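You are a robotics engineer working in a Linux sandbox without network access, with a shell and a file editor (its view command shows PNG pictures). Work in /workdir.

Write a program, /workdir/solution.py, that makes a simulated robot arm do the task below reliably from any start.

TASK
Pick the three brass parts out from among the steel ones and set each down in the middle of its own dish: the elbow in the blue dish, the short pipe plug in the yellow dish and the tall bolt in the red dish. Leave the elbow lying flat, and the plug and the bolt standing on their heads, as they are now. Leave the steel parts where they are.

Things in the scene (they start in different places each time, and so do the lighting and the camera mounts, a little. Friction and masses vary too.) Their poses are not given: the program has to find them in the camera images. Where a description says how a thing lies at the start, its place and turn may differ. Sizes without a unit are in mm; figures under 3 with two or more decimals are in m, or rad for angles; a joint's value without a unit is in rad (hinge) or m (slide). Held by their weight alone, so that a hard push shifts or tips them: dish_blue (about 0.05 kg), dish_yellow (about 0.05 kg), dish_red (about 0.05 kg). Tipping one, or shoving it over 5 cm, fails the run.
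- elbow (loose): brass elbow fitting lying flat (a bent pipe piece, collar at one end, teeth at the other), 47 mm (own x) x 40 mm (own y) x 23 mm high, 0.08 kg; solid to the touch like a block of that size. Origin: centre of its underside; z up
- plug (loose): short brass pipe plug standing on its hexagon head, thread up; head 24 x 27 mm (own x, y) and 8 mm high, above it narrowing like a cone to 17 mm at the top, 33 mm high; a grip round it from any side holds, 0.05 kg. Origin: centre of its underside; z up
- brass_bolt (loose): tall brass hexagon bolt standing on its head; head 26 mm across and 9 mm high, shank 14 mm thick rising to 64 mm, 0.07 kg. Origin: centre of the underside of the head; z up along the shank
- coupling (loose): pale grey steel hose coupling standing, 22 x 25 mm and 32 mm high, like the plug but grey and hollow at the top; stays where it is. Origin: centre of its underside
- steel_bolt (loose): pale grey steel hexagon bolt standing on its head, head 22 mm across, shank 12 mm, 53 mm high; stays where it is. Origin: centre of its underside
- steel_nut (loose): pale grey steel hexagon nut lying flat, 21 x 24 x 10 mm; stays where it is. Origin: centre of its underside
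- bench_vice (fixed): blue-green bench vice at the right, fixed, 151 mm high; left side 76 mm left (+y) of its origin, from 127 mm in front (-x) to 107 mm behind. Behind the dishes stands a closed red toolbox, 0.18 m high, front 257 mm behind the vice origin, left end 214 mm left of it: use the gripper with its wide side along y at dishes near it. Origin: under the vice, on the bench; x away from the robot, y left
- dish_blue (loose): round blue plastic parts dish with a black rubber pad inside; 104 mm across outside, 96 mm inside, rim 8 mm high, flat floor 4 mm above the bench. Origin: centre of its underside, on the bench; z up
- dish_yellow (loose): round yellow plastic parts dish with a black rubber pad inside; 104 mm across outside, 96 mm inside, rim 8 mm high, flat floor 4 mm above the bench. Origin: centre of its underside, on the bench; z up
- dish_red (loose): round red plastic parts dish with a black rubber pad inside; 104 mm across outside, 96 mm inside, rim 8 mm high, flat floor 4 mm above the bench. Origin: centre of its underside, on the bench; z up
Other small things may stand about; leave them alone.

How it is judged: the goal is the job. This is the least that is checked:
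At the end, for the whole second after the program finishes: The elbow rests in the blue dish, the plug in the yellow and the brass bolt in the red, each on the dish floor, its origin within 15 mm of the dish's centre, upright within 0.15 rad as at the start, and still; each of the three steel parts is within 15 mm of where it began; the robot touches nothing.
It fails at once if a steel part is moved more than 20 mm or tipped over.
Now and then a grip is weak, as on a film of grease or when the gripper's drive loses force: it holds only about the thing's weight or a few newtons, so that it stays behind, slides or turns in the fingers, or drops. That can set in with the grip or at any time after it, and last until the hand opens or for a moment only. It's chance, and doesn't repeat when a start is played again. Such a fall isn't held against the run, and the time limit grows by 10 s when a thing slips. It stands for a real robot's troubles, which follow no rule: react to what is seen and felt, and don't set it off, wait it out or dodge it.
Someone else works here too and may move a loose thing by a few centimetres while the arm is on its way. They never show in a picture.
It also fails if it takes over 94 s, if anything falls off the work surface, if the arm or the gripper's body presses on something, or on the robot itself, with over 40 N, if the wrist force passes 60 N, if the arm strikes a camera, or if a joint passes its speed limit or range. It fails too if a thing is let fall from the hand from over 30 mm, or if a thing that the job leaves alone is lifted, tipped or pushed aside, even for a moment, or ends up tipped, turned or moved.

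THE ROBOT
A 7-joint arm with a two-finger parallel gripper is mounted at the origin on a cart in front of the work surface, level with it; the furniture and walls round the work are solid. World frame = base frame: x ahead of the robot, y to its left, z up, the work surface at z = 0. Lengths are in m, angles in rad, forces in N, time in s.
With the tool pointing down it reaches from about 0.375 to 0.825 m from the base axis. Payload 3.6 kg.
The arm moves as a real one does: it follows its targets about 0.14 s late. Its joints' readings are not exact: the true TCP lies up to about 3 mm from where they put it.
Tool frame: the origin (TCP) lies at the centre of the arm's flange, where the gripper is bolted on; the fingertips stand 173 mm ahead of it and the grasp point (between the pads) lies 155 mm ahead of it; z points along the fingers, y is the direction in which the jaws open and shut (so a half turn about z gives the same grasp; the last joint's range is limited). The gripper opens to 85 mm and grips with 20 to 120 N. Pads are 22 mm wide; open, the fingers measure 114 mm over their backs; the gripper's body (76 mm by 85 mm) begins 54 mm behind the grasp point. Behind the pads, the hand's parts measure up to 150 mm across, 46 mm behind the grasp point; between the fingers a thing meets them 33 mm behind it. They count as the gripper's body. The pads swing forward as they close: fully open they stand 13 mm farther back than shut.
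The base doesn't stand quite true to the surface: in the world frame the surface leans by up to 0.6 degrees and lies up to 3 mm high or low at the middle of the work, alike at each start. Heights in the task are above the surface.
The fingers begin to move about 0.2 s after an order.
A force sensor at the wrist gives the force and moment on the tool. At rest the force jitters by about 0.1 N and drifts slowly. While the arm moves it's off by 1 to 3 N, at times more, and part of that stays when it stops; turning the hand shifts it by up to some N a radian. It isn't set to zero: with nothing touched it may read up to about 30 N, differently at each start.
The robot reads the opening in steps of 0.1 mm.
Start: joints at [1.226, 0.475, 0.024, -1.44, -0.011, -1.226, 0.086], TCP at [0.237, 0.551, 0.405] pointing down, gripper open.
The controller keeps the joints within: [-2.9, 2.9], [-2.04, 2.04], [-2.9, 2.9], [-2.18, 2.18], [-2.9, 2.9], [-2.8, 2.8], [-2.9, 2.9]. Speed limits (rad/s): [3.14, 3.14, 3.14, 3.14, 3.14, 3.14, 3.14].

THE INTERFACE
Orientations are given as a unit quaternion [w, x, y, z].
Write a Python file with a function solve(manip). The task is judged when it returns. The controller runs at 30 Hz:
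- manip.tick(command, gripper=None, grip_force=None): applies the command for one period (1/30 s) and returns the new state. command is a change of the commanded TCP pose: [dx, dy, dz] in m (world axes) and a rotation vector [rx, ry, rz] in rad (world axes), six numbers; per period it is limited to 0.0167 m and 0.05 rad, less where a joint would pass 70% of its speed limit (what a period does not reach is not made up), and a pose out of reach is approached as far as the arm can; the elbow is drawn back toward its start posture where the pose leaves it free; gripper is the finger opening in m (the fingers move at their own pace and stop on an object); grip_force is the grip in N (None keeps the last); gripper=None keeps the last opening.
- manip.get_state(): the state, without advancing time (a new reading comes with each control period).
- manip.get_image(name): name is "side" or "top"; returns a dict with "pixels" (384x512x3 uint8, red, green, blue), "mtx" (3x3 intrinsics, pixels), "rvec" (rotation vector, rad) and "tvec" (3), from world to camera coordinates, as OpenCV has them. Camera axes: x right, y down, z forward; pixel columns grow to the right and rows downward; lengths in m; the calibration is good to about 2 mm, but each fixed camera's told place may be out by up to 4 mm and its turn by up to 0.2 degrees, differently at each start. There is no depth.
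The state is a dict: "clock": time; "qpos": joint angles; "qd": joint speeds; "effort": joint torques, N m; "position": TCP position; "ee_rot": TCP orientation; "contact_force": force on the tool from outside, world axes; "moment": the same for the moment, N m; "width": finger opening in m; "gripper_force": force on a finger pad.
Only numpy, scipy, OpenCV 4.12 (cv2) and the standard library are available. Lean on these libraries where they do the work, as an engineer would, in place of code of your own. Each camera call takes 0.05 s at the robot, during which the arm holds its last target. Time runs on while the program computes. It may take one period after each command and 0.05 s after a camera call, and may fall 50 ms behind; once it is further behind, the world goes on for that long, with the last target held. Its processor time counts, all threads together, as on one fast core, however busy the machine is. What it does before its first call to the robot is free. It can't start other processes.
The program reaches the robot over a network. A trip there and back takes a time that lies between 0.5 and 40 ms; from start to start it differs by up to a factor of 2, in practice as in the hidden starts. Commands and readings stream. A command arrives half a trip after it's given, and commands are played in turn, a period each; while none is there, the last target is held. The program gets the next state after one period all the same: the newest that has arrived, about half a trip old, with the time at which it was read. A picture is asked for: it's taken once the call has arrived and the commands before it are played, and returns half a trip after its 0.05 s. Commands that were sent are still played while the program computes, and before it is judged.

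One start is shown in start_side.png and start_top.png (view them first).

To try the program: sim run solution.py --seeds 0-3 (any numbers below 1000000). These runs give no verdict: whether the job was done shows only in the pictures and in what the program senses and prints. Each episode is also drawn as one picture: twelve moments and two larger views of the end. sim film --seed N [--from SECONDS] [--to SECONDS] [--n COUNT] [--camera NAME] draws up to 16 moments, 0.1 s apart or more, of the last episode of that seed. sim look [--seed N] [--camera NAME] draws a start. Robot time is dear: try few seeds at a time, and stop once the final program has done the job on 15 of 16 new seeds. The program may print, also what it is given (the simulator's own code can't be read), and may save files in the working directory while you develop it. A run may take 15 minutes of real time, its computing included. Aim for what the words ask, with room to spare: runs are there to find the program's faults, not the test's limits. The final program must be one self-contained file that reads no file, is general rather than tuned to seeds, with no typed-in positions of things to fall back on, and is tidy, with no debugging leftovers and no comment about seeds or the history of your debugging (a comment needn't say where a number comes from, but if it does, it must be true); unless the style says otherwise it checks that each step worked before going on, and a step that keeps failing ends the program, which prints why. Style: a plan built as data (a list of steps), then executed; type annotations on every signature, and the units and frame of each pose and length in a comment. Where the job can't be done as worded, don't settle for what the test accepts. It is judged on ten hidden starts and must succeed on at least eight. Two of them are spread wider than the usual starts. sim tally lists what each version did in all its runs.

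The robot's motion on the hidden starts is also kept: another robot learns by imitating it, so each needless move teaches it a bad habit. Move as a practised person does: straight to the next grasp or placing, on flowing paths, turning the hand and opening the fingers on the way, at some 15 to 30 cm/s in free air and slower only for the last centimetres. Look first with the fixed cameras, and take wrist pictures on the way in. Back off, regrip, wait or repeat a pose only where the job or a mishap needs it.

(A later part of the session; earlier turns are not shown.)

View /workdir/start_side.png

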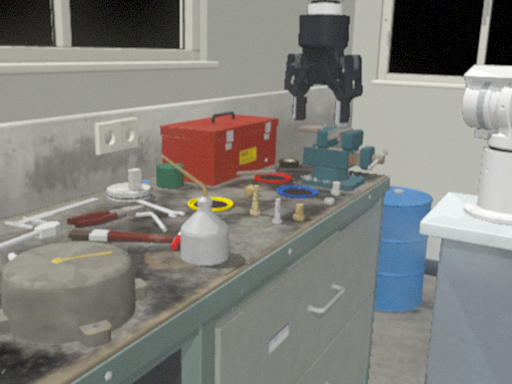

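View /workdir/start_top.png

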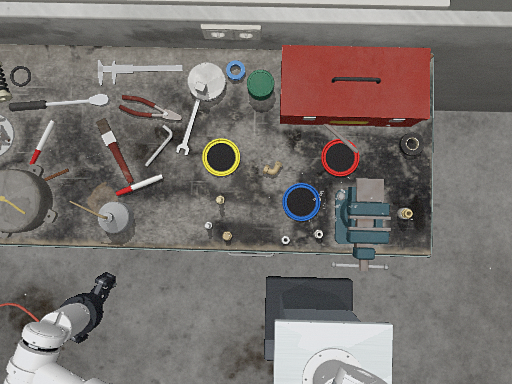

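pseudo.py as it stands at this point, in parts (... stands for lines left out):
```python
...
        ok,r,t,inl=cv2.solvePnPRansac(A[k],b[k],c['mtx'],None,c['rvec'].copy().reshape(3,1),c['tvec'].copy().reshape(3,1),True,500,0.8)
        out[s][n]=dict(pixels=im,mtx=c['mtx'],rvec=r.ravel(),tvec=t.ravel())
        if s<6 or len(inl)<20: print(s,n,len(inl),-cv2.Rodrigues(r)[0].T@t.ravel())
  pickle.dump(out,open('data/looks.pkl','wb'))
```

```bash
cd /workdir; cat > ed.py <<'E'
s=open('solution.py').read()
def rep(a,b):
    global s
    assert s.count(a)==1,(s.count(a),a); s=s.replace(a,b)
def between(a,b,new):
    global s
    i=s.index(a); j=s.index(b,i); s=s[:i]+new+s[j:]
def save(): open('solution.py','w').write(s)
E
python3 - <<'E'
from ed import *
between("VICE_BOX =","\n\ndef bench_height",'''FIXTURES = np.array([[(-0.127, -0.076, 0), (-0.105, 0.076, 0.110)],  # the vice's handle
                     [(-0.072, -0.064, 0), (0.082, 0.064, 0.055)],  # its foot
                     [(-0.105, -0.050, 0), (0.085, 0.050, 0.151)],  # its body and jaws
                     [(0.085, -0.035, 0), (0.107, 0.035, 0.151)],  # its anvil
                     [(0.252, -0.200, 0), (0.430, 0.216, 0.180)]])  # the toolbox
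TOOLBOX_CORNER = np.array([0.257, 0.214, 0.0])  # m, front left, from the vice's origin
''')
rep("np.array([VICE_BOX, TOOLBOX_BOX]) + corner - (0.257, 0.214, 0)","FIXTURES + corner - TOOLBOX_CORNER")
rep('''             (0.038, 0.043, 0.072, 0.115),
             (0.045, 0.045, 0.115, 0.270),''','''             (0.039, 0.043, 0.072, 0.270),''')
rep('''        # The top-hat takes''','''        warmth *= 1.6 / cv2.dilate(green, np.ones((7, 7))).clip(0.8, 1.6)  # makes up for shade
        # The top-hat takes''')
rep("ramp(warmth, 0.05, 0.17)","ramp(warmth, 0.06, 0.17)")
between('''        if kind in PARTS:
            mask = view.without''','''        return mask * (1 - self.backdrop''','''        if kind in PARTS:
            others = [self.things[other] for other in PARTS if other not in (kind, *self.lost)]
            if camera == "top":
                ring = cv2.dilate(view.mask("yellow"), None) > 0.5
                mask = solid(cv2.medianBlur(view.without(mask, others) * ~ring, 3))
            else:
                mask = view.without(mask, [*others, self.things[DISH_OF[PLUG]]])
''')
between("def holds(","def pose_costs",'''def upright_holds(part: Thing, tilt: float) -> list[Grasp]:
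    """The ways to grip an upright part at this tilt (rad) of the hand."""
    kind, found = part.kind, []
    tip = part.origin + (0, 0, kind.tip_height + PAD_HALF_WIDTH * abs(np.sin(tilt)))
    count = 24 if kind.round else 4
    for k in range(count):
        pose = np.r_[tip, part.heading + part.spin + 2 * np.pi * k / count, tilt]
        found.append(Grasp(part, pose, kind.widths[k % 2]))
    return found


def fallen_holds(part: Thing, tilt: float, floor: float) -> list[Grasp]:
    """The ways to grip a fallen part at this tilt (rad), just above world z = `floor` (m).

    Tilting the hand the other way afterwards turns the part up by a quarter. With no tilt
    it can only be laid down again, where there is room for that.
    """
    kind, found = part.kind, []
    upside_down = part.lean > 2.5
    final_lean = part.lean if not tilt else np.pi / 2 if upside_down else 0.0
    for quarter in np.arange(4 if upside_down else 1) * np.pi / 2:
        same = replace(part, heading=part.heading + quarter, spin=part.spin + quarter)
        tip = np.r_[same.centre[:2], floor + 0.0025 + PAD_HALF_WIDTH * np.sin(tilt)]
        if not upside_down:
            up = same.axes[:, 2]
            wanted = kind.fallen_grip + PAD_HALF_WIDTH * np.sin(part.lean - tilt)
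            tip[:2] += up[:2] * (wanted - (tip - same.origin) @ up) / (up[:2] @ up[:2])
        width = kind.widths[round(same.spin / (np.pi / 2)) % 2]
        for pose in (np.r_[tip, same.heading, tilt], np.r_[tip, same.heading + np.pi, -tilt]):
            found.append(Grasp(same, pose, width, final_lean=final_lean))
    return found


def ranked_holds(part: Thing, floor: float) -> Iterator[tuple[float, list[Grasp]]]:
    """Groups of grasps of a part resting at world z = `floor` (m), with their rising costs."""
    if not part.lean:
        yield 0.0, upright_holds(part, 0.0)
        yield 4.0, upright_holds(part, DODGING_TILT) + upright_holds(part, -DODGING_TILT)
        return
    rim = bench_height(part.centre) + DISH_RIM - 0.001
    for cost, tilt, level in ((0.0, RIGHTING_TILT, floor), (6.0, 0.0, floor), (18.0, 0.0, rim)):
        yield cost, fallen_holds(part, tilt, level)


''')
rep("Iterable, Optional","Iterable, Iterator, Optional")
rep("    opening: float  # m, of the fingers","    opening: float = FULL_OPENING  # m, of the fingers")
rep('''and their cost
''','''and their cost
DODGING_TILT = 0.18  # rad, where an upright hand has no room or no reach
RIGHTING_TILT = 0.65  # rad, when gripping a fallen part to stand it up
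''')
between("    grasps = []\n    for hold in holds","def free_spots",'''    best_cost, best = np.inf, None
    for rank, holds in ranked_holds(part, scene.floor_at(part.centre)):
        for width, (spare, extra) in product({hold.width for hold in holds}, SPARE_OPENINGS):
            if rank + extra >= best_cost:
                continue
            group = 2 * [hold for hold in holds if hold.width == width]
            poses = np.array([hold.pose for hold in group])
            poses[:, 3] = yaw + (poses[:, 3] - yaw) % (2 * np.pi)
            poses[len(group) // 2:, 3] -= 2 * np.pi
            costs = (rank + extra + pose_costs(poses, hand_boxes(width + spare), obstacles)
                     + 0.6 * np.abs(poses[:, 3] - yaw) + 0.1 * poses[:, 3] ** 2)
            i = costs.argmin()
            if costs[i] < best_cost:
                best_cost, best = costs[i], replace(group[i], pose=poses[i], opening=width + spare)
    return float(best_cost), best


''')
rep("-> tuple[float, Grasp]:","-> tuple[float, Optional[Grasp]]:")
rep("for hold in holds(placing.part, spot[2]) if hold.pose[4]","for hold in fallen_holds(placing.part, RIGHTING_TILT, spot[2])")
rep('''            cost, grasp = choose_grasp(scene, kind, arm.pose[3])
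            if np.isinf(cost):''','''            grasp = choose_grasp(scene, kind, arm.pose[3])[1]
            if grasp is None:''')
rep("(0.01, 0.035, 0.06, 0.09)","(0.01, 0.04, 0.07, 0.10, 0.13)")
rep('''        seen = [spot for spot in self.find_steel(top) if in_sight(spot, 0.025)]
        self.steel += [spot for spot in seen
                       if all(distance(spot, known) > 0.006 for known in self.steel)]''','''        self.steel += [spot for spot in self.find_steel(top)
                       if all(distance(spot, known) > 0.008 for known in [*self.steel, *self.clutter])
                       and in_sight(spot, 0.025)]''')
rep("0.28, 0.05, 0.012  # m/s","0.27, 0.05, 0.008  # m/s")
between("    def glances(","    def check_grip",'''    def glances(self, poses: Array, target: Kind) -> dict[int, str]:
        """Before which poses to look, and with which camera, to see the target as late as can be."""
        hanging = self.held.boxes()[-1, 1, 2] if self.held else 0.0
        high = np.nonzero(poses[:, 2] - hanging > LAST_LOOK_HEIGHT)[0]
        if not len(high) or high[-1] < LAG:
            return {}
        last = int(high[-1])
        spot = self.scene.things[target].centre
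        gaps = sight_gap(self.scene.eye, poses[:last + 1 - LAG], spot[None])[:, 0]
        clear = np.nonzero(gaps > (0.03 if target in PARTS else 0.005))[0] + LAG
        if len(clear) and clear[-1] >= last - 3:
            return {int(clear[-1]): "top"}
        return {last: "side", **({int(clear[-1]): "top"} if len(clear) else {})}

''')
rep('''hand = (self.arm.measured() + self.arm.pose) / 2''','''hand = 0.7 * self.arm.measured() + 0.3 * self.arm.pose  # when the picture is taken''')
rep('''MOST_FAILURES = 5''','''LAG = 4  # periods by which the arm trails its commands
MOST_FAILURES = 5''')
rep("GRIP_FORCE = 22.0","GRIP_FORCE = 20.0")
between("    def give_way","    def close",'''    def give_way(self) -> None:
        """Take the target back to where the hand has been stopped."""
        start, stopped = self.pose, self.measured()
        count = int(np.linalg.norm(stopped[:3] - start[:3]) / 0.012) + 1
        for pose in np.linspace(start, stopped, count + 1)[1:]:
            self.step(pose)

''')
between("        landed = outcome ==","        if not scene.is_done(kind):\n            raise",'''        if outcome == "arrived":
            self.feel_down(placing.pose[2] - 0.008)
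        error = arm.measured()[:3] - placing.pose[:3]
        if np.linalg.norm(error[:2]) > 0.015 or error[2] > kind.pieces[..., 2].max() * 0.8:
            raise StepFailed(f"the {kind.name} met something on its way")
        in_doubt = self.held.part.lean or np.linalg.norm(error) > 0.005
        arm.release(placing.opening)
        self.held, scene.things[kind] = None, placing.part
        if in_doubt:
            scene.lost.add(kind)
            self.search(kind)
''')
rep('''    def place(self''','''    def feel_down(self, lowest: float) -> None:
        """Lower the part until it is felt to touch, at most to fingertip world z = `lowest` (m)."""
        arm = self.arm
        while arm.pose[2] > lowest and arm.push()[2] < TOUCH_FORCE:
            arm.step(arm.pose - (0, 0, FEELING_SPEED * PERIOD, 0, 0))
            self.check_grip()
        arm.step(np.r_[arm.pose[:2], arm.measured()[2], arm.pose[3:]])

    def place(self''')
rep('''        if outcome != "arrived":
            scene.lost.add(kind)''','''        if outcome == "changed" or np.linalg.norm(arm.pose[:3] - grasp.pose[:3]) > 0.004:
            scene.lost.add(kind)''')
rep('''{kind.name}: {outcome}")''','''{kind.name}")''')
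rep("def make_plan(scene: Scene, hand: Array) -> list[Step]:","def make_plan(scene: Scene, hand: Array, first: Optional[Kind] = None) -> list[Step]:")
rep("total, spot = 0.0, hand","total, spot = -10.0 * (first in order[:1]), hand")
rep("else make_plan(job.scene, job.arm.pose)","else make_plan(job.scene, job.arm.pose, step.part)")
save()
E
sed -i 's/find_fixtures(v)\[0,1,:2\],sc.fixtures\[0,1,:2\]/find_fixtures(v)[3,1,:2],sc.fixtures[3,1,:2]/' mark.py
for s in $(seq 60 199); do for c in top side; do p=$(sim look --seed $s --camera $c | awk '{print $2}'); mv $p looks/${c}_$s.png; done; done; python3 pseudo.py | tail -3
cat > off.py <<'E'
# offline: survey + dry-run of the planner on stored start pictures
from solution import *
import pickle,time,glob
cv2.setNumThreads(1)
np.set_printoptions(precision=3,suppress=True,linewidth=200)
L=pickle.load(open('data/looks.pkl','rb'));tiles=[];T=[];X=[]
st=pickle.load(open(sorted(glob.glob('data/g_*'))[0],'rb'))['state']
for s in L:
  try:
    sc=Scene(L[s]['top'],L[s]['side'],st); notes=[]
    v=View(L[s]['top'],sc.correction['top']); w=View(L[s]['side'],sc.correction['side'])
    im=np.clip(np.dstack([w.blue,w.green,w.red])*130,0,255).astype(np.uint8)
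    tiles.append(np.hstack([cv2.getRectSubPix(im,(20,40),tuple(w.project(sc.things[k].origin+(0,0,.03)))) for k in(PLUG,BOLT)]+[np.zeros((40,3,3),np.uint8)]))
    if len(sc.steel)!=3: notes.append(('steel',np.array(sc.steel)[:,:2].ravel()))
    cans=sc.clutter[sc.clutter[:,2]==.13,:2]
    if len(cans)!=1: notes.append(('cans',cans.ravel()))
    if not sc.correction['top'].any(): notes.append('nomark')
    b=dict(sc.things)
    for k in PARTS+DISHES:
        sc.check_from_side(w,k)
        if sc.things[k] is not b[k]: notes.append(('side alarm',k.name,sc.correction['side'])); sc.things[k]=b[k]
    sc.lost.clear(); hand=np.array([.237,.551,.232,1.164,0]); t=time.process_time(); sc.track(View(L[s]['top'],sc.correction['top']),hand,None); t1=time.process_time()-t
    if sc.lost or max(np.abs(sc.things[k].pieces-b[k].pieces).max() for k in b)>.002: notes.append(('track',[k.name for k in sc.lost]))
    for k in PARTS:
        sc.lost={k}; sc.find_again(k,v,w)
        if sc.lost or sc.things[k].lean or distance(sc.things[k].origin,b[k].origin)>.003: notes.append(('refind',k.name,sc.things[k].lean,len(sc.lost)))
        sc.things[k]=b[k]; X.append(b[k].origin)
    sc.lost.clear(); t=time.process_time(); plan=make_plan(sc,hand); t2=time.process_time()-t; t3=0
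    for k in [p.part for p in plan[:-1:2]]:
        c,g=choose_grasp(sc,k,hand[3]); ob=sc.obstacles([k]); r1=ob.clearance(g.pose[None],hand_boxes(g.opening))[0]; p1=route(hand,g.pose,hand_boxes(g.opening),ob)
        t=time.process_time(); p=choose_placing(sc,g,g.pose); r2=ob.clearance(p.pose[None],hand_boxes(p.opening))[0]; p2=route(g.pose,p.pose,g.boxes(),ob); t3=max(t3,time.process_time()-t)
        r3=min(ob.clearance(p2[10:-10],g.boxes()).min(),ob.clearance(p1[10:-10],hand_boxes(g.opening)).min())
        if min(r1,r2,r3)<.007 or g.pose[4] or p2[:,2].max()>.16: notes.append((k.name,np.array([r1,r2,r3,g.pose[4],p2[:,2].max()])))
        sc.things[k]=p.part; hand=p.pose
    T.append((t1,t2,t3))
    if notes: print(s,*notes)
  except Exception as e: print(s,'EXC',repr(e))
print(np.mean(T,0),np.max(T,0),np.min(X,0),np.max(X,0))
while len(tiles)%20: tiles.append(tiles[0]*0)
cv2.imwrite('v.png',cv2.resize(np.vstack([np.hstack(tiles[i:i+20]) for i in range(0,len(tiles),20)]),None,fx=2.3,fy=2.3,interpolation=cv2.INTER_CUBIC))
E
OMP_NUM_THREADS=1 python3 off.py
```

View /workdir/v.png

```text
5 top 973 [0.42897441 0.22178299 1.37629244]
5 side 93 [-0.09975304  1.34676101  0.33082131]
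151 side 12 [-0.13966358  1.37055068  0.34283487]
0 ('cans', array([], dtype=float64)) ('elbow', array([ 0.019,  0.   , -0.018,  0.   ,  0.099])) ('plug', array([0.025, 0.005, 0.001, 0.   , 0.099]))
1 ('plug', array([ 0.022,  0.005, -0.018,  0.   ,  0.098])) ('elbow', array([ 0.017,  0.   , -0.016,  0.   ,  0.099]))
2 ('cans', array([], dtype=float64)) ('elbow', array([0.023, 0.   , 0.003, 0.   , 0.1  ])) ('brass bolt', array([ 0.025,  0.021, -0.002,  0.   ,  0.116])) ('plug', array([ 0.023,  0.005, -0.018,  0.   ,  0.098]))
3 ('cans', array([], dtype=float64)) ('plug', array([0.013, 0.005, 0.019, 0.   , 0.099])) ('brass bolt', array([ 0.021,  0.021, -0.018,  0.   ,  0.116])) ('elbow', array([ 0.025,  0.   , -0.018,  0.   ,  0.099]))
4 ('cans', array([], dtype=float64)) ('plug', array([0.025, 0.005, 0.025, 0.   , 0.099])) ('elbow', array([ 0.025,  0.   , -0.012,  0.   ,  0.1  ])) ('brass bolt', array([0.025, 0.021, 0.001, 0.   , 0.116]))
5 ('cans', array([], dtype=float64)) ('elbow', array([0.011, 0.   , 0.025, 0.   , 0.1  ])) ('plug', array([0.02 , 0.005, 0.001, 0.   , 0.099])) ('brass bolt', array([ 0.016,  0.021, -0.02 ,  0.   ,  0.116]))
6 ('track', ['brass bolt']) ('elbow', array([0.025, 0.   , 0.025, 0.   , 0.1  ])) ('brass bolt', array([ 0.022,  0.021, -0.001,  0.   ,  0.116])) ('plug', array([ 0.025,  0.005, -0.018,  0.   ,  0.099]))
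7 ('elbow', array([0.025, 0.   , 0.025, 0.   , 0.1  ])) ('plug', array([0.025, 0.005, 0.004, 0.   , 0.099])) ('brass bolt', array([ 0.025,  0.021, -0.016,  0.   ,  0.116]))
8 ('cans', array([], dtype=float64)) ('plug', array([0.022, 0.005, 0.025, 0.   , 0.098])) ('elbow', array([ 0.025,  0.   , -0.011,  0.   ,  0.1  ])) ('brass bolt', array([0.021, 0.019, 0.002, 0.   , 0.116]))
9 ('plug', array([0.019, 0.005, 0.025, 0.   , 0.099])) ('brass bolt', array([ 0.019,  0.021, -0.02 ,  0.   ,  0.116])) ('elbow', array([ 0.025,  0.   , -0.018,  0.   ,  0.1  ]))
10 ('plug', array([ 0.025,  0.005, -0.018,  0.   ,  0.099])) ('elbow', array([ 0.022,  0.   , -0.016,  0.   ,  0.1  ]))
11 ('cans', array([], dtype=float64)) ('plug', array([ 0.022,  0.005, -0.018,  0.   ,  0.099])) ('elbow', array([ 0.015,  0.   , -0.013,  0.   ,  0.124]))
12 ('elbow', array([ 0.025,  0.   , -0.018,  0.   ,  0.1  ])) ('plug', array([0.022, 0.005, 0.004, 0.   , 0.098]))
13 ('plug', array([ 0.02 ,  0.005, -0.018,  0.   ,  0.099])) ('elbow', array([ 0.014,  0.   , -0.017,  0.   ,  0.1  ]))
14 ('steel', array([0.486, 0.327, 0.468, 0.171, 0.45 , 0.587, 0.365, 0.302])) ('elbow', array([ 0.024,  0.   , -0.018,  0.   ,  0.099])) ('plug', array([0.025, 0.005, 0.002, 0.   , 0.098]))
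15 ('track', ['brass bolt']) ('elbow', array([0.025, 0.   , 0.025, 0.   , 0.1  ])) ('plug', array([0.025, 0.005, 0.005, 0.   , 0.099])) ('brass bolt', array([ 0.025,  0.021, -0.016,  0.   ,  0.116]))
16 ('cans', array([], dtype=float64)) ('plug', array([0.025, 0.005, 0.025, 0.   , 0.098])) ('elbow', array([ 0.025,  0.   , -0.018,  0.   ,  0.099]))
17 ('elbow', array([ 0.018, -0.   ,  0.025,  0.   ,  0.1  ])) ('brass bolt', array([0.02 , 0.013, 0.   , 0.   , 0.116])) ('plug', array([ 0.022,  0.005, -0.018,  0.   ,  0.098]))
18 ('elbow', array([0.016, 0.   , 0.025, 0.   , 0.1  ])) ('plug', array([ 0.009,  0.005, -0.018,  0.   ,  0.098]))
19 ('elbow', array([ 0.025, -0.   ,  0.003,  0.   ,  0.1  ])) ('brass bolt', array([0.025, 0.021, 0.003, 0.   , 0.116])) ('plug', array([ 0.021,  0.005, -0.018,  0.   ,  0.099]))
20 ('cans', array([ 0.414,  0.595,  0.444, -0.054])) ('elbow', array([0.023, 0.   , 0.024, 0.   , 0.099])) ('brass bolt', array([ 0.025,  0.021, -0.001,  0.   ,  0.116])) ('plug', array([ 0.025,  0.005, -0.018,  0.   ,  0.123]))
21 ('plug', array([0.025, 0.005, 0.025, 0.   , 0.099])) ('elbow', array([ 0.015,  0.   , -0.013,  0.   ,  0.099])) ('brass bolt', array([0.025, 0.021, 0.   , 0.   , 0.116]))
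22 ('cans', array([], dtype=float64)) ('elbow', array([ 0.025,  0.   , -0.018,  0.   ,  0.099])) ('plug', array([0.021, 0.005, 0.012, 0.   , 0.099]))
23 ('cans', array([], dtype=float64)) ('plug', array([0.022, 0.005, 0.025, 0.   , 0.099])) ('elbow', array([ 0.025,  0.   , -0.014,  0.   ,  0.1  ])) ('brass bolt', array([0.025, 0.021, 0.001, 0.   , 0.116]))
24 ('track', ['brass bolt']) ('elbow', array([ 0.025, -0.   , -0.018,  0.   ,  0.099])) ('plug', array([0.023, 0.005, 0.008, 0.   , 0.098]))
25 ('elbow', array([0.016, 0.   , 0.024, 0.   , 0.099])) ('brass bolt', array([0.025, 0.021, 0.   , 0.   , 0.116])) ('plug', array([ 0.025,  0.005, -0.018,  0.   ,  0.098]))
26 ('cans', array([], dtype=float64)) ('plug', array([0.023, 0.005, 0.025, 0.   , 0.099])) ('elbow', array([ 0.023, -0.   , -0.014,  0.   ,  0.1  ])) ('brass bolt', array([0.025, 0.016, 0.001, 0.   , 0.116]))
27 ('elbow', array([ 0.016,  0.   , -0.018,  0.   ,  0.1  ])) ('plug', array([0.025, 0.005, 0.007, 0.   , 0.098]))
28 ('elbow', array([0.025, 0.   , 0.025, 0.   , 0.1  ])) ('brass bolt', array([0.025, 0.021, 0.001, 0.   , 0.116])) ('plug', array([ 0.019,  0.005, -0.018,  0.   ,  0.098]))
29 ('cans', array([], dtype=float64)) ('elbow', array([0.012, 0.   , 0.025, 0.   , 0.099])) ('brass bolt', array([0.025, 0.021, 0.002, 0.   , 0.116])) ('plug', array([ 0.023,  0.005, -0.018,  0.   ,  0.098]))
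30 ('steel', array([0.51 , 0.249, 0.447, 0.587, 0.436, 0.156, 0.416, 0.613, 0.371, 0.238])) ('elbow', array([0.018, 0.   , 0.025, 0.   , 0.1  ])) ('brass bolt', array([0.017, 0.021, 0.003, 0.   , 0.116])) ('plug', array([ 0.019,  0.005, -0.018,  0.   ,  0.098]))
31 ('plug', array([ 0.021,  0.005, -0.018,  0.   ,  0.098])) ('elbow', array([ 0.025,  0.   , -0.015,  0.   ,  0.099]))
32 ('elbow', array([ 0.025, -0.   ,  0.025,  0.   ,  0.1  ])) ('plug', array([0.006, 0.005, 0.003, 0.   , 0.098])) ('brass bolt', array([ 0.025,  0.021, -0.02 ,  0.   ,  0.116]))
33 ('plug', array([0.018, 0.005, 0.024, 0.   , 0.099])) ('brass bolt', array([ 0.018,  0.02 , -0.02 ,  0.   ,  0.116])) ('elbow', array([ 0.025,  0.   , -0.017,  0.   ,  0.099]))
34 ('cans', array([], dtype=float64)) ('elbow', array([0.025, 0.   , 0.025, 0.   , 0.099])) ('brass bolt', array([0.025, 0.014, 0.001, 0.   , 0.116])) ('plug', array([ 0.018,  0.005, -0.018,  0.   ,  0.098]))
35 ('cans', array([], dtype=float64)) ('side alarm', 'elbow', array([-7.126,  0.206])) ('side alarm', 'plug', array([-7.126,  0.206])) ('side alarm', 'brass bolt', array([-7.126,  0.206])) ('side alarm', 'blue dish', array([-7.126,  0.206])) ('side alarm', 'yellow dish', array([-7.126,  0.206])) ('side alarm', 'red dish', array([-7.126,  0.206])) ('elbow', array([0.025, 0.   , 0.025, 0.   , 0.1  ])) ('brass bolt', array([0.025, 0.021, 0.006, 0.   , 0.116])) ('plug', array([ 0.025,  0.005, -0.018,  0.   ,  0.099]))
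36 ('cans', array([], dtype=float64)) ('side alarm', 'elbow', array([-2.548,  2.602])) ('plug', array([0.022, 0.005, 0.025, 0.   , 0.099])) ('brass bolt', array([ 0.025,  0.021, -0.017,  0.   ,  0.116])) ('elbow', array([ 0.016,  0.   , -0.018,  0.   ,  0.099]))
37 ('elbow', array([ 0.025,  0.   , -0.018,  0.   ,  0.1  ])) ('plug', array([0.023, 0.005, 0.003, 0.   , 0.099]))
38 ('elbow', array([ 0.019,  0.   , -0.018,  0.   ,  0.124])) ('plug', array([ 0.017,  0.005, -0.002,  0.   ,  0.098]))
39 ('steel', array([0.451, 0.594, 0.402, 0.21 , 0.382, 0.145, 0.364, 0.253])) ('cans', array([], dtype=float64)) ('elbow', array([0.025, 0.   , 0.019, 0.   , 0.1  ])) ('brass bolt', array([0.021, 0.021, 0.003, 0.   , 0.116])) ('plug', array([ 0.025,  0.005, -0.018,  0.   ,  0.098]))
40 ('cans', array([], dtype=float64)) ('plug', array([0.023, 0.005, 0.025, 0.   , 0.098])) ('brass bolt', array([ 0.024,  0.021, -0.02 ,  0.   ,  0.116])) ('elbow', array([ 0.025,  0.   , -0.018,  0.   ,  0.099]))
41 ('plug', array([0.024, 0.005, 0.025, 0.   , 0.099])) ('brass bolt', array([ 0.02 ,  0.021, -0.012,  0.   ,  0.116])) ('elbow', array([ 0.017,  0.   , -0.018,  0.   ,  0.099]))
42 ('cans', array([], dtype=float64)) ('plug', array([0.022, 0.005, 0.024, 0.   , 0.099])) ('elbow', array([ 0.025, -0.   , -0.012,  0.   ,  0.099])) ('brass bolt', array([0.024, 0.021, 0.007, 0.   , 0.116]))
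43 ('cans', array([], dtype=float64)) ('plug', array([ 0.022,  0.005, -0.018,  0.   ,  0.098])) ('elbow', array([ 0.009,  0.   , -0.011,  0.   ,  0.1  ]))
44 ('steel', array([0.396, 0.152, 0.389, 0.282, 0.388, 0.589, 0.373, 0.358])) ('elbow', array([0.02 , 0.   , 0.025, 0.   , 0.099])) ('plug', array([0.019, 0.005, 0.001, 0.   , 0.099])) ('brass bolt', array([ 0.019,  0.021, -0.016,  0.   ,  0.116]))
45 ('cans', array([], dtype=float64)) ('elbow', array([0.007, 0.   , 0.016, 0.   , 0.1  ])) ('brass bolt', array([ 0.025,  0.021, -0.   ,  0.   ,  0.116])) ('plug', array([ 0.021,  0.005, -0.018,  0.   ,  0.099]))
46 ('elbow', array([0.02 , 0.   , 0.025, 0.   , 0.1  ])) ('brass bolt', array([ 0.025,  0.021, -0.001,  0.   ,  0.116])) ('plug', array([ 0.025,  0.005, -0.018,  0.   ,  0.099]))
47 ('cans', array([], dtype=float64)) ('side alarm', 'elbow', array([-3.114,  1.622])) ('side alarm', 'plug', array([-3.114,  1.622])) ('side alarm', 'blue dish', array([-3.114,  1.622])) ('side alarm', 'yellow dish', array([-3.114,  1.622])) ('side alarm', 'red dish', array([-3.114,  1.622])) ('elbow', array([0.024, 0.   , 0.025, 0.   , 0.1  ])) ('plug', array([0.017, 0.005, 0.001, 0.   , 0.099])) ('brass bolt', array([ 0.014,  0.021, -0.016,  0.   ,  0.116]))
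48 ('steel', array([0.754, 0.347, 0.476, 0.104, 0.447, 0.257, 0.421, 0.196])) ('elbow', array([ 0.025, -0.   , -0.018,  0.   ,  0.099])) ('plug', array([0.025, 0.005, 0.009, 0.   , 0.099]))
49 ('cans', array([], dtype=float64)) ('plug', array([0.022, 0.005, 0.025, 0.   , 0.098])) ('elbow', array([ 0.022,  0.   , -0.013,  0.   ,  0.1  ])) ('brass bolt', array([ 0.023,  0.021, -0.001,  0.   ,  0.116]))
50 ('cans', array([], dtype=float64)) ('elbow', array([0.022, 0.   , 0.025, 0.   , 0.1  ])) ('brass bolt', array([ 0.02 ,  0.021, -0.001,  0.   ,  0.116])) ('plug', array([ 0.025,  0.005, -0.018,  0.   ,  0.099]))
51 ('cans', array([], dtype=float64)) ('plug', array([0.025, 0.005, 0.022, 0.   , 0.099])) ('brass bolt', array([ 0.025,  0.021, -0.011,  0.   ,  0.116])) ('elbow', array([ 0.006,  0.   , -0.018,  0.   ,  0.124]))
52 ('elbow', array([ 0.018,  0.   , -0.018,  0.   ,  0.099])) ('plug', array([0.025, 0.005, 0.008, 0.   , 0.099]))
53 ('cans', array([ 0.422,  0.592,  0.446, -0.062])) ('plug', array([ 0.022,  0.005, -0.018,  0.   ,  0.098])) ('elbow', array([ 0.024,  0.   , -0.014,  0.   ,  0.1  ]))
54 ('elbow', array([0.018, 0.   , 0.01 , 0.   , 0.1  ])) ('brass bolt', array([0.023, 0.021, 0.   , 0.   , 0.116])) ('plug', array([ 0.02 ,  0.005, -0.018,  0.   ,  0.099]))
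55 ('elbow', array([0.025, 0.   , 0.025, 0.   , 0.1  ])) ('brass bolt', array([0.025, 0.021, 0.006, 0.   , 0.116])) ('plug', array([ 0.024,  0.005, -0.018,  0.   ,  0.099]))
56 ('steel', array([0.436, 0.266, 0.412, 0.639, 0.391, 0.593, 0.366, 0.367, 0.365, 0.25 ])) ('plug', array([ 0.023,  0.005, -0.018,  0.   ,  0.098])) ('elbow', array([ 0.025,  0.   , -0.014,  0.   ,  0.1  ]))
57 ('plug', array([ 0.025,  0.005, -0.018,  0.   ,  0.098])) ('elbow', array([ 0.017,  0.   , -0.014,  0.   ,  0.099]))
58 ('cans', array([ 0.42 ,  0.596,  0.445, -0.051])) ('plug', array([0.018, 0.005, 0.024, 0.   , 0.099])) ('elbow', array([ 0.025,  0.   , -0.018,  0.   ,  0.099])) ('brass bolt', array([0.021, 0.021, 0.006, 0.   , 0.116]))
59 ('elbow', array([0.023, 0.   , 0.023, 0.   , 0.099])) ('brass bolt', array([ 0.02 ,  0.021, -0.001,  0.   ,  0.116])) ('plug', array([ 0.025,  0.005, -0.018,  0.   ,  0.099]))
60 ('cans', array([], dtype=float64)) ('side alarm', 'plug', array([-1.523,  2.832])) ('plug', array([0.014, 0.005, 0.02 , 0.   , 0.098])) ('brass bolt', array([ 0.025,  0.021, -0.018,  0.   ,  0.116])) ('elbow', array([ 0.013,  0.   , -0.018,  0.   ,  0.099]))
61 ('cans', array([], dtype=float64)) ('plug', array([0.022, 0.005, 0.024, 0.   , 0.099])) ('brass bolt', array([ 0.025,  0.021, -0.019,  0.   ,  0.116])) ('elbow', array([ 0.025,  0.   , -0.018,  0.   ,  0.1  ]))
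62 ('plug', array([0.025, 0.005, 0.024, 0.   , 0.099])) ('brass bolt', array([ 0.021,  0.021, -0.019,  0.   ,  0.116])) ('elbow', array([ 0.025,  0.   , -0.018,  0.   ,  0.1  ]))
63 ('plug', array([0.025, 0.005, 0.022, 0.   , 0.099])) ('brass bolt', array([ 0.022,  0.021, -0.019,  0.   ,  0.116])) ('elbow', array([ 0.025,  0.   , -0.018,  0.   ,  0.1  ]))
64 ('track', ['brass bolt']) ('refind', 'brass bolt', 0.0, 1) ('elbow', array([0.019, 0.   , 0.014, 0.   , 0.124])) ('brass bolt', array([ 0.019,  0.021, -0.001,  0.   ,  0.116])) ('plug', array([ 0.025,  0.005, -0.018,  0.   ,  0.098]))
65 ('steel', array([0.598, 0.343, 0.418, 0.614, 0.387, 0.357, 0.365, 0.15 ])) ('plug', array([0.019, 0.005, 0.025, 0.   , 0.098])) ('brass bolt', array([ 0.025,  0.021, -0.007,  0.   ,  0.116])) ('elbow', array([ 0.018,  0.   , -0.018,  0.   ,  0.1  ]))
66 ('cans', array([], dtype=float64)) ('elbow', array([ 0.025,  0.   , -0.018,  0.   ,  0.1  ])) ('plug', array([0.02 , 0.005, 0.004, 0.   , 0.099]))
67 ('steel', array([0.519, 0.256, 0.478, 0.313, 0.408, 0.633, 0.405, 0.321])) ('plug', array([ 0.015,  0.005, -0.018,  0.   ,  0.099])) ('elbow', array([ 0.025,  0.   , -0.016,  0.   ,  0.1  ]))
68 ('cans', array([], dtype=float64)) ('elbow', array([ 0.016,  0.   , -0.018,  0.   ,  0.1  ])) ('plug', array([0.02 , 0.005, 0.003, 0.   , 0.098]))
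69 ('plug', array([0.014, 0.005, 0.024, 0.   , 0.099])) ('brass bolt', array([ 0.021,  0.021, -0.02 ,  0.   ,  0.116])) ('elbow', array([ 0.009,  0.   , -0.018,  0.   ,  0.1  ]))
70 ('cans', array([], dtype=float64)) ('side alarm', 'elbow', array([-5.146,  1.187])) ('side alarm', 'plug', array([-5.146,  1.187])) ('side alarm', 'brass bolt', array([-5.146,  1.187])) ('side alarm', 'blue dish', array([-5.146,  1.187])) ('side alarm', 'yellow dish', array([-5.146,  1.187])) ('side alarm', 'red dish', array([-5.146,  1.187])) ('plug', array([0.022, 0.005, 0.025, 0.   , 0.099])) ('brass bolt', array([ 0.017,  0.021, -0.02 ,  0.   ,  0.116])) ('elbow', array([ 0.025,  0.   , -0.018,  0.   ,  0.1  ]))
71 ('cans', array([ 0.448, -0.055,  0.421,  0.598])) ('plug', array([0.025, 0.005, 0.025, 0.   , 0.098])) ('brass bolt', array([ 0.025,  0.021, -0.017,  0.   ,  0.116])) ('elbow', array([ 0.025,  0.   , -0.018,  0.   ,  0.099]))
72 ('cans', array([ 0.429,  0.59 ,  0.445, -0.051])) ('elbow', array([0.018, 0.   , 0.023, 0.   , 0.1  ])) ('plug', array([0.024, 0.005, 0.005, 0.   , 0.098])) ('brass bolt', array([ 0.025,  0.021, -0.02 ,  0.   ,  0.116]))
73 ('cans', array([], dtype=float64)) ('elbow', array([0.024, 0.   , 0.025, 0.   , 0.099])) ('brass bolt', array([0.025, 0.021, 0.001, 0.   , 0.116])) ('plug', array([ 0.022,  0.005, -0.018,  0.   ,  0.099]))
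74 ('steel', array([0.454, 0.593, 0.435, 0.407, 0.423, 0.325, 0.416, 0.208])) ('plug', array([ 0.015,  0.005, -0.018,  0.   ,  0.098])) ('elbow', array([ 0.025,  0.   , -0.016,  0.   ,  0.099]))
< truncated lines 79-127 >
...array([ 0.021,  0.005, -0.018,  0.   ,  0.099])) ('elbow', array([ 0.022,  0.   , -0.017,  0.   ,  0.099]))
124 ('cans', array([], dtype=float64)) ('side alarm', 'elbow', array([-9.587, -1.23 ])) ('side alarm', 'plug', array([-9.587, -1.23 ])) ('side alarm', 'brass bolt', array([-9.587, -1.23 ])) ('side alarm', 'yellow dish', array([-9.587, -1.23 ])) ('side alarm', 'red dish', array([-9.587, -1.23 ])) ('plug', array([0.024, 0.005, 0.007, 0.   , 0.099])) ('elbow', array([ 0.015,  0.   , -0.009,  0.   ,  0.099])) ('brass bolt', array([0.022, 0.018, 0.001, 0.   , 0.116]))
125 ('cans', array([], dtype=float64)) ('elbow', array([0.014, 0.   , 0.018, 0.   , 0.1  ])) ('brass bolt', array([0.025, 0.021, 0.004, 0.   , 0.116])) ('plug', array([ 0.025,  0.005, -0.018,  0.   ,  0.098]))
126 ('elbow', array([ 0.024,  0.   , -0.018,  0.   ,  0.1  ])) ('plug', array([0.025, 0.005, 0.003, 0.   , 0.099]))
127 ('plug', array([ 0.02 ,  0.005, -0.018,  0.   ,  0.099])) ('elbow', array([ 0.019,  0.   , -0.011,  0.   ,  0.099]))
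128 ('elbow', array([ 0.023,  0.   , -0.018,  0.   ,  0.1  ])) ('plug', array([0.025, 0.005, 0.002, 0.   , 0.098]))
129 ('steel', array([0.499, 0.203, 0.423, 0.251, 0.427, 0.189, 0.39 , 0.591])) ('side alarm', 'elbow', array([-1.278,  2.47 ])) ('elbow', array([0.025, 0.   , 0.017, 0.   , 0.1  ])) ('brass bolt', array([0.025, 0.021, 0.   , 0.   , 0.116])) ('plug', array([ 0.023,  0.005, -0.018,  0.   ,  0.099]))
130 ('elbow', array([0.025, 0.   , 0.025, 0.   , 0.1  ])) ('plug', array([0.014, 0.005, 0.007, 0.   , 0.099])) ('brass bolt', array([ 0.025,  0.021, -0.019,  0.   ,  0.116]))
131 ('steel', array([0.527, 0.138, 0.469, 0.335, 0.43 , 0.374, 0.396, 0.624])) ('side alarm', 'elbow', array([-5.08 , -0.452])) ('side alarm', 'plug', array([-5.08 , -0.452])) ('side alarm', 'brass bolt', array([-5.08 , -0.452])) ('side alarm', 'blue dish', array([-5.08 , -0.452])) ('side alarm', 'yellow dish', array([-5.08 , -0.452])) ('side alarm', 'red dish', array([-5.08 , -0.452])) ('elbow', array([0.025, 0.   , 0.012, 0.   , 0.1  ])) ('brass bolt', array([0.025, 0.021, 0.005, 0.   , 0.116])) ('plug', array([ 0.022,  0.005, -0.018,  0.   ,  0.098]))
132 ('steel', array([0.546, 0.409, 0.553, 0.162, 0.555, 0.03 , 0.389, 0.589, 0.39 , 0.208])) ('cans', array([], dtype=float64)) ('elbow', array([ 0.025, -0.   ,  0.025,  0.   ,  0.1  ])) ('plug', array([0.024, 0.005, 0.012, 0.   , 0.098])) ('brass bolt', array([ 0.021,  0.021, -0.018,  0.   ,  0.116]))
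133 ('steel', array([0.463, 0.169, 0.446, 0.584, 0.418, 0.617, 0.403, 0.241, 0.386, 0.14 ])) ('plug', array([ 0.024,  0.005, -0.016,  0.   ,  0.098])) ('elbow', array([ 0.025,  0.   , -0.014,  0.   ,  0.1  ]))
134 ('cans', array([], dtype=float64)) ('elbow', array([ 0.025, -0.   ,  0.025,  0.   ,  0.1  ])) ('brass bolt', array([0.025, 0.015, 0.001, 0.   , 0.116])) ('plug', array([ 0.025,  0.005, -0.018,  0.   ,  0.098]))
135 ('cans', array([], dtype=float64)) ('elbow', array([0.025, 0.   , 0.024, 0.   , 0.1  ])) ('brass bolt', array([0.019, 0.021, 0.004, 0.   , 0.116])) ('plug', array([ 0.025,  0.005, -0.018,  0.   ,  0.098]))
136 ('elbow', array([ 0.013,  0.   , -0.018,  0.   ,  0.099])) ('plug', array([0.025, 0.005, 0.003, 0.   , 0.098]))
137 ('cans', array([], dtype=float64)) ('elbow', array([0.009, 0.   , 0.015, 0.   , 0.1  ])) ('brass bolt', array([0.025, 0.021, 0.001, 0.   , 0.116])) ('plug', array([ 0.025,  0.005, -0.018,  0.   ,  0.099]))
138 ('elbow', array([ 0.025, -0.   , -0.018,  0.   ,  0.099])) ('plug', array([0.019, 0.005, 0.012, 0.   , 0.099]))
139 ('cans', array([], dtype=float64)) ('elbow', array([ 0.013,  0.   , -0.018,  0.   ,  0.1  ])) ('plug', array([0.021, 0.005, 0.001, 0.   , 0.099]))
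140 ('cans', array([], dtype=float64)) ('elbow', array([0.025, 0.   , 0.025, 0.   , 0.1  ])) ('plug', array([0.025, 0.005, 0.001, 0.   , 0.098])) ('brass bolt', array([ 0.025,  0.021, -0.008,  0.   ,  0.116]))
141 ('cans', array([ 0.431,  0.601,  0.443, -0.05 ])) ('plug', array([0.025, 0.005, 0.025, 0.   , 0.099])) ('elbow', array([ 0.025,  0.   , -0.014,  0.   ,  0.124])) ('brass bolt', array([0.012, 0.021, 0.001, 0.   , 0.116]))
142 ('cans', array([], dtype=float64)) ('plug', array([0.025, 0.005, 0.014, 0.   , 0.099])) ('brass bolt', array([ 0.02 ,  0.021, -0.011,  0.   ,  0.116])) ('elbow', array([ 0.025,  0.   , -0.018,  0.   ,  0.099]))
143 ('cans', array([], dtype=float64)) ('plug', array([0.021, 0.005, 0.025, 0.   , 0.098])) ('elbow', array([ 0.023,  0.   , -0.015,  0.   ,  0.099])) ('brass bolt', array([0.023, 0.019, 0.003, 0.   , 0.116]))
144 ('cans', array([], dtype=float64)) ('plug', array([0.019, 0.005, 0.025, 0.   , 0.099])) ('elbow', array([ 0.021,  0.   , -0.012,  0.   ,  0.099])) ('brass bolt', array([0.023, 0.021, 0.006, 0.   , 0.116]))
145 ('plug', array([0.025, 0.005, 0.025, 0.   , 0.098])) ('elbow', array([ 0.025, -0.   , -0.012,  0.   ,  0.099])) ('brass bolt', array([0.025, 0.02 , 0.003, 0.   , 0.116]))
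146 ('cans', array([], dtype=float64)) ('plug', array([0.025, 0.005, 0.025, 0.   , 0.098])) ('elbow', array([ 0.019, -0.   , -0.017,  0.   ,  0.099])) ('brass bolt', array([0.025, 0.021, 0.   , 0.   , 0.116]))
147 ('plug', array([0.021, 0.005, 0.025, 0.   , 0.099])) ('brass bolt', array([ 0.02 ,  0.021, -0.015,  0.   ,  0.116])) ('elbow', array([ 0.025,  0.   , -0.018,  0.   ,  0.1  ]))
148 ('cans', array([ 0.44 , -0.058,  0.416,  0.595])) ('plug', array([0.023, 0.005, 0.025, 0.   , 0.099])) ('brass bolt', array([ 0.023,  0.021, -0.017,  0.   ,  0.116])) ('elbow', array([ 0.025,  0.   , -0.018,  0.   ,  0.099]))
149 ('cans', array([], dtype=float64)) ('plug', array([0.023, 0.005, 0.025, 0.   , 0.098])) ('elbow', array([ 0.019, -0.   , -0.017,  0.   ,  0.099]))
150 ('elbow', array([0.022, 0.   , 0.025, 0.   , 0.099])) ('plug', array([0.017, 0.005, 0.008, 0.   , 0.098])) ('brass bolt', array([ 0.025,  0.021, -0.015,  0.   ,  0.116]))
151 ('steel', array([0.703, 0.44 , 0.577, 0.371, 0.495, 0.115, 0.365, 0.376])) ('elbow', array([0.025, 0.   , 0.025, 0.   , 0.099])) ('brass bolt', array([0.025, 0.021, 0.003, 0.   , 0.116])) ('plug', array([ 0.023,  0.005, -0.018,  0.   ,  0.098]))
152 ('elbow', array([ 0.025,  0.   , -0.012,  0.   ,  0.099])) ('plug', array([0.023, 0.005, 0.001, 0.   , 0.099]))
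153 ('steel', array([0.525, 0.253, 0.449, 0.594, 0.415, 0.195, 0.382, 0.335])) ('cans', array([], dtype=float64)) ('plug', array([0.021, 0.005, 0.025, 0.   , 0.099])) ('brass bolt', array([ 0.022,  0.021, -0.017,  0.   ,  0.116])) ('elbow', array([ 0.025,  0.   , -0.018,  0.   ,  0.099]))
154 ('steel', array([0.621, 0.473, 0.476, 0.271, 0.39 , 0.233, 0.369, 0.151])) ('cans', array([], dtype=float64)) ('elbow', array([ 0.021, -0.   ,  0.024,  0.   ,  0.099])) ('plug', array([0.025, 0.005, 0.002, 0.   , 0.099])) ('brass bolt', array([ 0.025,  0.021, -0.016,  0.   ,  0.116]))
155 ('elbow', array([0.025, 0.   , 0.022, 0.   , 0.1  ])) ('plug', array([0.02 , 0.005, 0.007, 0.   , 0.099])) ('brass bolt', array([ 0.02 ,  0.021, -0.009,  0.   ,  0.116]))
156 ('cans', array([], dtype=float64)) ('plug', array([0.025, 0.005, 0.022, 0.   , 0.099])) ('elbow', array([ 0.025,  0.   , -0.015,  0.   ,  0.099])) ('brass bolt', array([0.025, 0.021, 0.003, 0.   , 0.116]))
157 ('cans', array([], dtype=float64)) ('elbow', array([0.025, 0.   , 0.025, 0.   , 0.1  ])) ('plug', array([0.016, 0.005, 0.001, 0.   , 0.098])) ('brass bolt', array([ 0.025,  0.021, -0.019,  0.   ,  0.116]))
158 ('elbow', array([ 0.016, -0.   , -0.018,  0.   ,  0.099])) ('plug', array([0.024, 0.005, 0.003, 0.   , 0.098]))
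159 ('plug', array([ 0.023,  0.005, -0.018,  0.   ,  0.098])) ('elbow', array([ 0.022,  0.   , -0.017,  0.   ,  0.099]))
160 ('plug', array([0.025, 0.005, 0.025, 0.   , 0.099])) ('elbow', array([ 0.025,  0.   , -0.013,  0.   ,  0.1  ])) ('brass bolt', array([0.024, 0.021, 0.002, 0.   , 0.116]))
161 ('cans', array([], dtype=float64)) ('elbow', array([0.008, 0.   , 0.023, 0.   , 0.099])) ('plug', array([0.024, 0.005, 0.002, 0.   , 0.099])) ('brass bolt', array([ 0.025,  0.021, -0.018,  0.   ,  0.116]))
162 ('cans', array([], dtype=float64)) ('elbow', array([ 0.025,  0.   , -0.018,  0.   ,  0.099])) ('plug', array([0.025, 0.005, 0.007, 0.   , 0.099]))
163 ('cans', array([], dtype=float64)) ('plug', array([ 0.025,  0.005, -0.018,  0.   ,  0.098])) ('elbow', array([ 0.025,  0.   , -0.008,  0.   ,  0.099]))
164 ('plug', array([0.023, 0.005, 0.025, 0.   , 0.099])) ('elbow', array([ 0.025,  0.   , -0.017,  0.   ,  0.099])) ('brass bolt', array([ 0.02 ,  0.021, -0.   ,  0.   ,  0.116]))
165 ('cans', array([], dtype=float64)) ('plug', array([0.025, 0.005, 0.025, 0.   , 0.099])) ('brass bolt', array([ 0.025,  0.021, -0.012,  0.   ,  0.116])) ('elbow', array([ 0.025,  0.   , -0.018,  0.   ,  0.1  ]))
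166 ('plug', array([0.022, 0.005, 0.025, 0.   , 0.099])) ('elbow', array([ 0.017,  0.   , -0.013,  0.   ,  0.099])) ('brass bolt', array([ 0.017,  0.021, -0.   ,  0.   ,  0.116]))
167 ('cans', array([], dtype=float64)) ('elbow', array([ 0.025,  0.   , -0.018,  0.   ,  0.1  ])) ('plug', array([0.023, 0.005, 0.01 , 0.   , 0.123]))
168 ('steel', array([0.587, 0.356, 0.42 , 0.614, 0.385, 0.359, 0.38 , 0.193])) ('cans', array([], dtype=float64)) ('plug', array([ 0.02 ,  0.005, -0.018,  0.   ,  0.098])) ('elbow', array([ 0.023,  0.   , -0.013,  0.   ,  0.1  ]))
169 ('cans', array([], dtype=float64)) ('track', ['brass bolt']) ('plug', array([0.022, 0.005, 0.025, 0.   , 0.099])) ('brass bolt', array([ 0.021,  0.021, -0.018,  0.   ,  0.116])) ('elbow', array([ 0.025,  0.   , -0.018,  0.   ,  0.1  ]))
170 ('plug', array([0.021, 0.005, 0.024, 0.   , 0.099])) ('brass bolt', array([ 0.022,  0.021, -0.014,  0.   ,  0.116])) ('elbow', array([ 0.025,  0.   , -0.018,  0.   ,  0.099]))
171 ('steel', array([0.491, 0.2  , 0.479, 0.105, 0.392, 0.584, 0.372, 0.366])) ('plug', array([0.02 , 0.005, 0.025, 0.   , 0.099])) ('brass bolt', array([ 0.022,  0.021, -0.019,  0.   ,  0.116])) ('elbow', array([ 0.025,  0.   , -0.018,  0.   ,  0.099]))
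172 ('elbow', array([ 0.019,  0.   , -0.018,  0.   ,  0.099])) ('plug', array([0.025, 0.005, 0.003, 0.   , 0.099]))
173 ('cans', array([ 0.419,  0.595,  0.443, -0.057])) ('elbow', array([ 0.025, -0.   ,  0.024,  0.   ,  0.099])) ('brass bolt', array([0.025, 0.021, 0.004, 0.   , 0.116])) ('plug', array([ 0.025,  0.005, -0.018,  0.   ,  0.099]))
174 ('cans', array([], dtype=float64)) ('plug', array([0.022, 0.005, 0.025, 0.   , 0.098])) ('brass bolt', array([ 0.025,  0.021, -0.014,  0.   ,  0.116])) ('elbow', array([ 0.02 ,  0.   , -0.018,  0.   ,  0.099]))
175 ('plug', array([ 0.013,  0.005, -0.018,  0.   ,  0.099])) ('elbow', array([ 0.017,  0.   , -0.017,  0.   ,  0.099]))
176 ('plug', array([ 0.019,  0.005, -0.018,  0.   ,  0.099])) ('elbow', array([ 0.025,  0.   , -0.015,  0.   ,  0.1  ]))
177 ('steel', array([0.461, 0.439, 0.421, 0.121, 0.416, 0.613, 0.358, 0.124])) ('elbow', array([0.025, 0.   , 0.025, 0.   , 0.1  ])) ('brass bolt', array([0.023, 0.021, 0.   , 0.   , 0.116])) ('plug', array([ 0.022,  0.005, -0.018,  0.   ,  0.099]))
178 ('plug', array([ 0.02 ,  0.005, -0.018,  0.   ,  0.098])) ('elbow', array([ 0.025,  0.   , -0.016,  0.   ,  0.099]))
179 ('cans', array([ 0.421,  0.593,  0.445, -0.058])) ('plug', array([ 0.011,  0.005, -0.018,  0.   ,  0.099])) ('elbow', array([ 0.023,  0.   , -0.007,  0.   ,  0.1  ]))
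180 ('cans', array([], dtype=float64)) ('plug', array([0.025, 0.005, 0.025, 0.   , 0.098])) ('elbow', array([ 0.02 ,  0.   , -0.018,  0.   ,  0.099]))
181 ('elbow', array([0.02 , 0.   , 0.024, 0.   , 0.099])) ('brass bolt', array([0.025, 0.021, 0.007, 0.   , 0.116])) ('plug', array([ 0.023,  0.005, -0.018,  0.   ,  0.098]))
182 ('cans', array([], dtype=float64)) ('elbow', array([ 0.025,  0.   , -0.018,  0.   ,  0.099])) ('plug', array([0.025, 0.005, 0.005, 0.   , 0.099]))
183 ('elbow', array([0.025, 0.   , 0.024, 0.   , 0.099])) ('plug', array([0.018, 0.005, 0.004, 0.   , 0.099])) ('brass bolt', array([ 0.024,  0.021, -0.018,  0.   ,  0.116]))
184 ('steel', array([0.75 , 0.237, 0.579, 0.506, 0.412, 0.145, 0.398, 0.418, 0.4  , 0.26 ])) ('cans', array([], dtype=float64)) ('elbow', array([0.025, 0.   , 0.007, 0.   , 0.1  ])) ('plug', array([0.024, 0.005, 0.002, 0.   , 0.098])) ('brass bolt', array([ 0.023,  0.015, -0.011,  0.   ,  0.116]))
185 ('cans', array([], dtype=float64)) ('track', ['brass bolt']) ('plug', array([ 0.02 ,  0.005, -0.015,  0.   ,  0.099])) ('elbow', array([ 0.025,  0.   , -0.016,  0.   ,  0.099]))
186 ('steel', array([0.439, 0.628, 0.421, 0.31 , 0.376, 0.27 , 0.372, 0.347])) ('plug', array([0.025, 0.005, 0.024, 0.   , 0.099])) ('brass bolt', array([ 0.017,  0.021, -0.019,  0.   ,  0.116])) ('elbow', array([ 0.024, -0.   , -0.018,  0.   ,  0.099]))
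187 ('steel', array([0.389, 0.253, 0.378, 0.362])) ('plug', array([0.025, 0.005, 0.025, 0.   , 0.098])) ('brass bolt', array([ 0.021,  0.021, -0.019,  0.   ,  0.116])) ('elbow', array([ 0.025,  0.   , -0.018,  0.   ,  0.1  ]))
188 ('cans', array([], dtype=float64)) ('plug', array([0.019, 0.005, 0.009, 0.   , 0.149])) ('brass bolt', array([ 0.025,  0.021, -0.003,  0.   ,  0.116])) ('elbow', array([ 0.025, -0.   , -0.018,  0.   ,  0.1  ]))
189 ('elbow', array([0.023, 0.   , 0.023, 0.   , 0.099])) ('plug', array([0.021, 0.005, 0.008, 0.   , 0.099])) ('brass bolt', array([ 0.025,  0.021, -0.02 ,  0.   ,  0.116]))
190 ('cans', array([], dtype=float64)) ('plug', array([ 0.025,  0.005, -0.018,  0.   ,  0.099])) ('elbow', array([ 0.01 ,  0.   , -0.016,  0.   ,  0.099]))
191 ('plug', array([0.025, 0.005, 0.025, 0.   , 0.099])) ('brass bolt', array([ 0.019,  0.021, -0.018,  0.   ,  0.116])) ('elbow', array([ 0.025,  0.   , -0.018,  0.   ,  0.1  ]))
192 ('steel', array([0.45 , 0.598, 0.438, 0.372, 0.384, 0.185, 0.362, 0.332])) ('plug', array([0.013, 0.005, 0.019, 0.   , 0.098])) ('elbow', array([ 0.016, -0.   , -0.014,  0.   ,  0.099]))
193 ('elbow', array([ 0.014,  0.   , -0.018,  0.   ,  0.1  ])) ('plug', array([0.025, 0.005, 0.001, 0.   , 0.099]))
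194 ('elbow', array([ 0.025,  0.   , -0.018,  0.   ,  0.1  ])) ('plug', array([0.012, 0.005, 0.005, 0.   , 0.099]))
195 ('cans', array([], dtype=float64)) ('plug', array([0.02 , 0.005, 0.025, 0.   , 0.099])) ('elbow', array([ 0.025,  0.   , -0.014,  0.   ,  0.1  ]))
196 ('steel', array([0.476, 0.347, 0.479, 0.14 , 0.463, 0.262, 0.394, 0.582])) ('plug', array([ 0.017,  0.005, -0.013,  0.   ,  0.098])) ('elbow', array([ 0.025,  0.   , -0.016,  0.   ,  0.1  ]))
197 ('cans', array([], dtype=float64)) ('elbow', array([0.025, 0.   , 0.025, 0.   , 0.1  ])) ('plug', array([ 0.022,  0.005, -0.018,  0.   ,  0.099]))
198 ('elbow', array([0.025, 0.   , 0.025, 0.   , 0.099])) ('plug', array([0.025, 0.005, 0.002, 0.   , 0.099])) ('brass bolt', array([ 0.025,  0.021, -0.02 ,  0.   ,  0.116]))
199 ('elbow', array([ 0.017, -0.   , -0.018,  0.   ,  0.099])) ('plug', array([0.018, 0.005, 0.004, 0.   , 0.099]))
[0.011 0.019 0.008] [0.016 0.047 0.025] [ 0.36   0.015 -0.001] [0.607 0.629 0.001]
```

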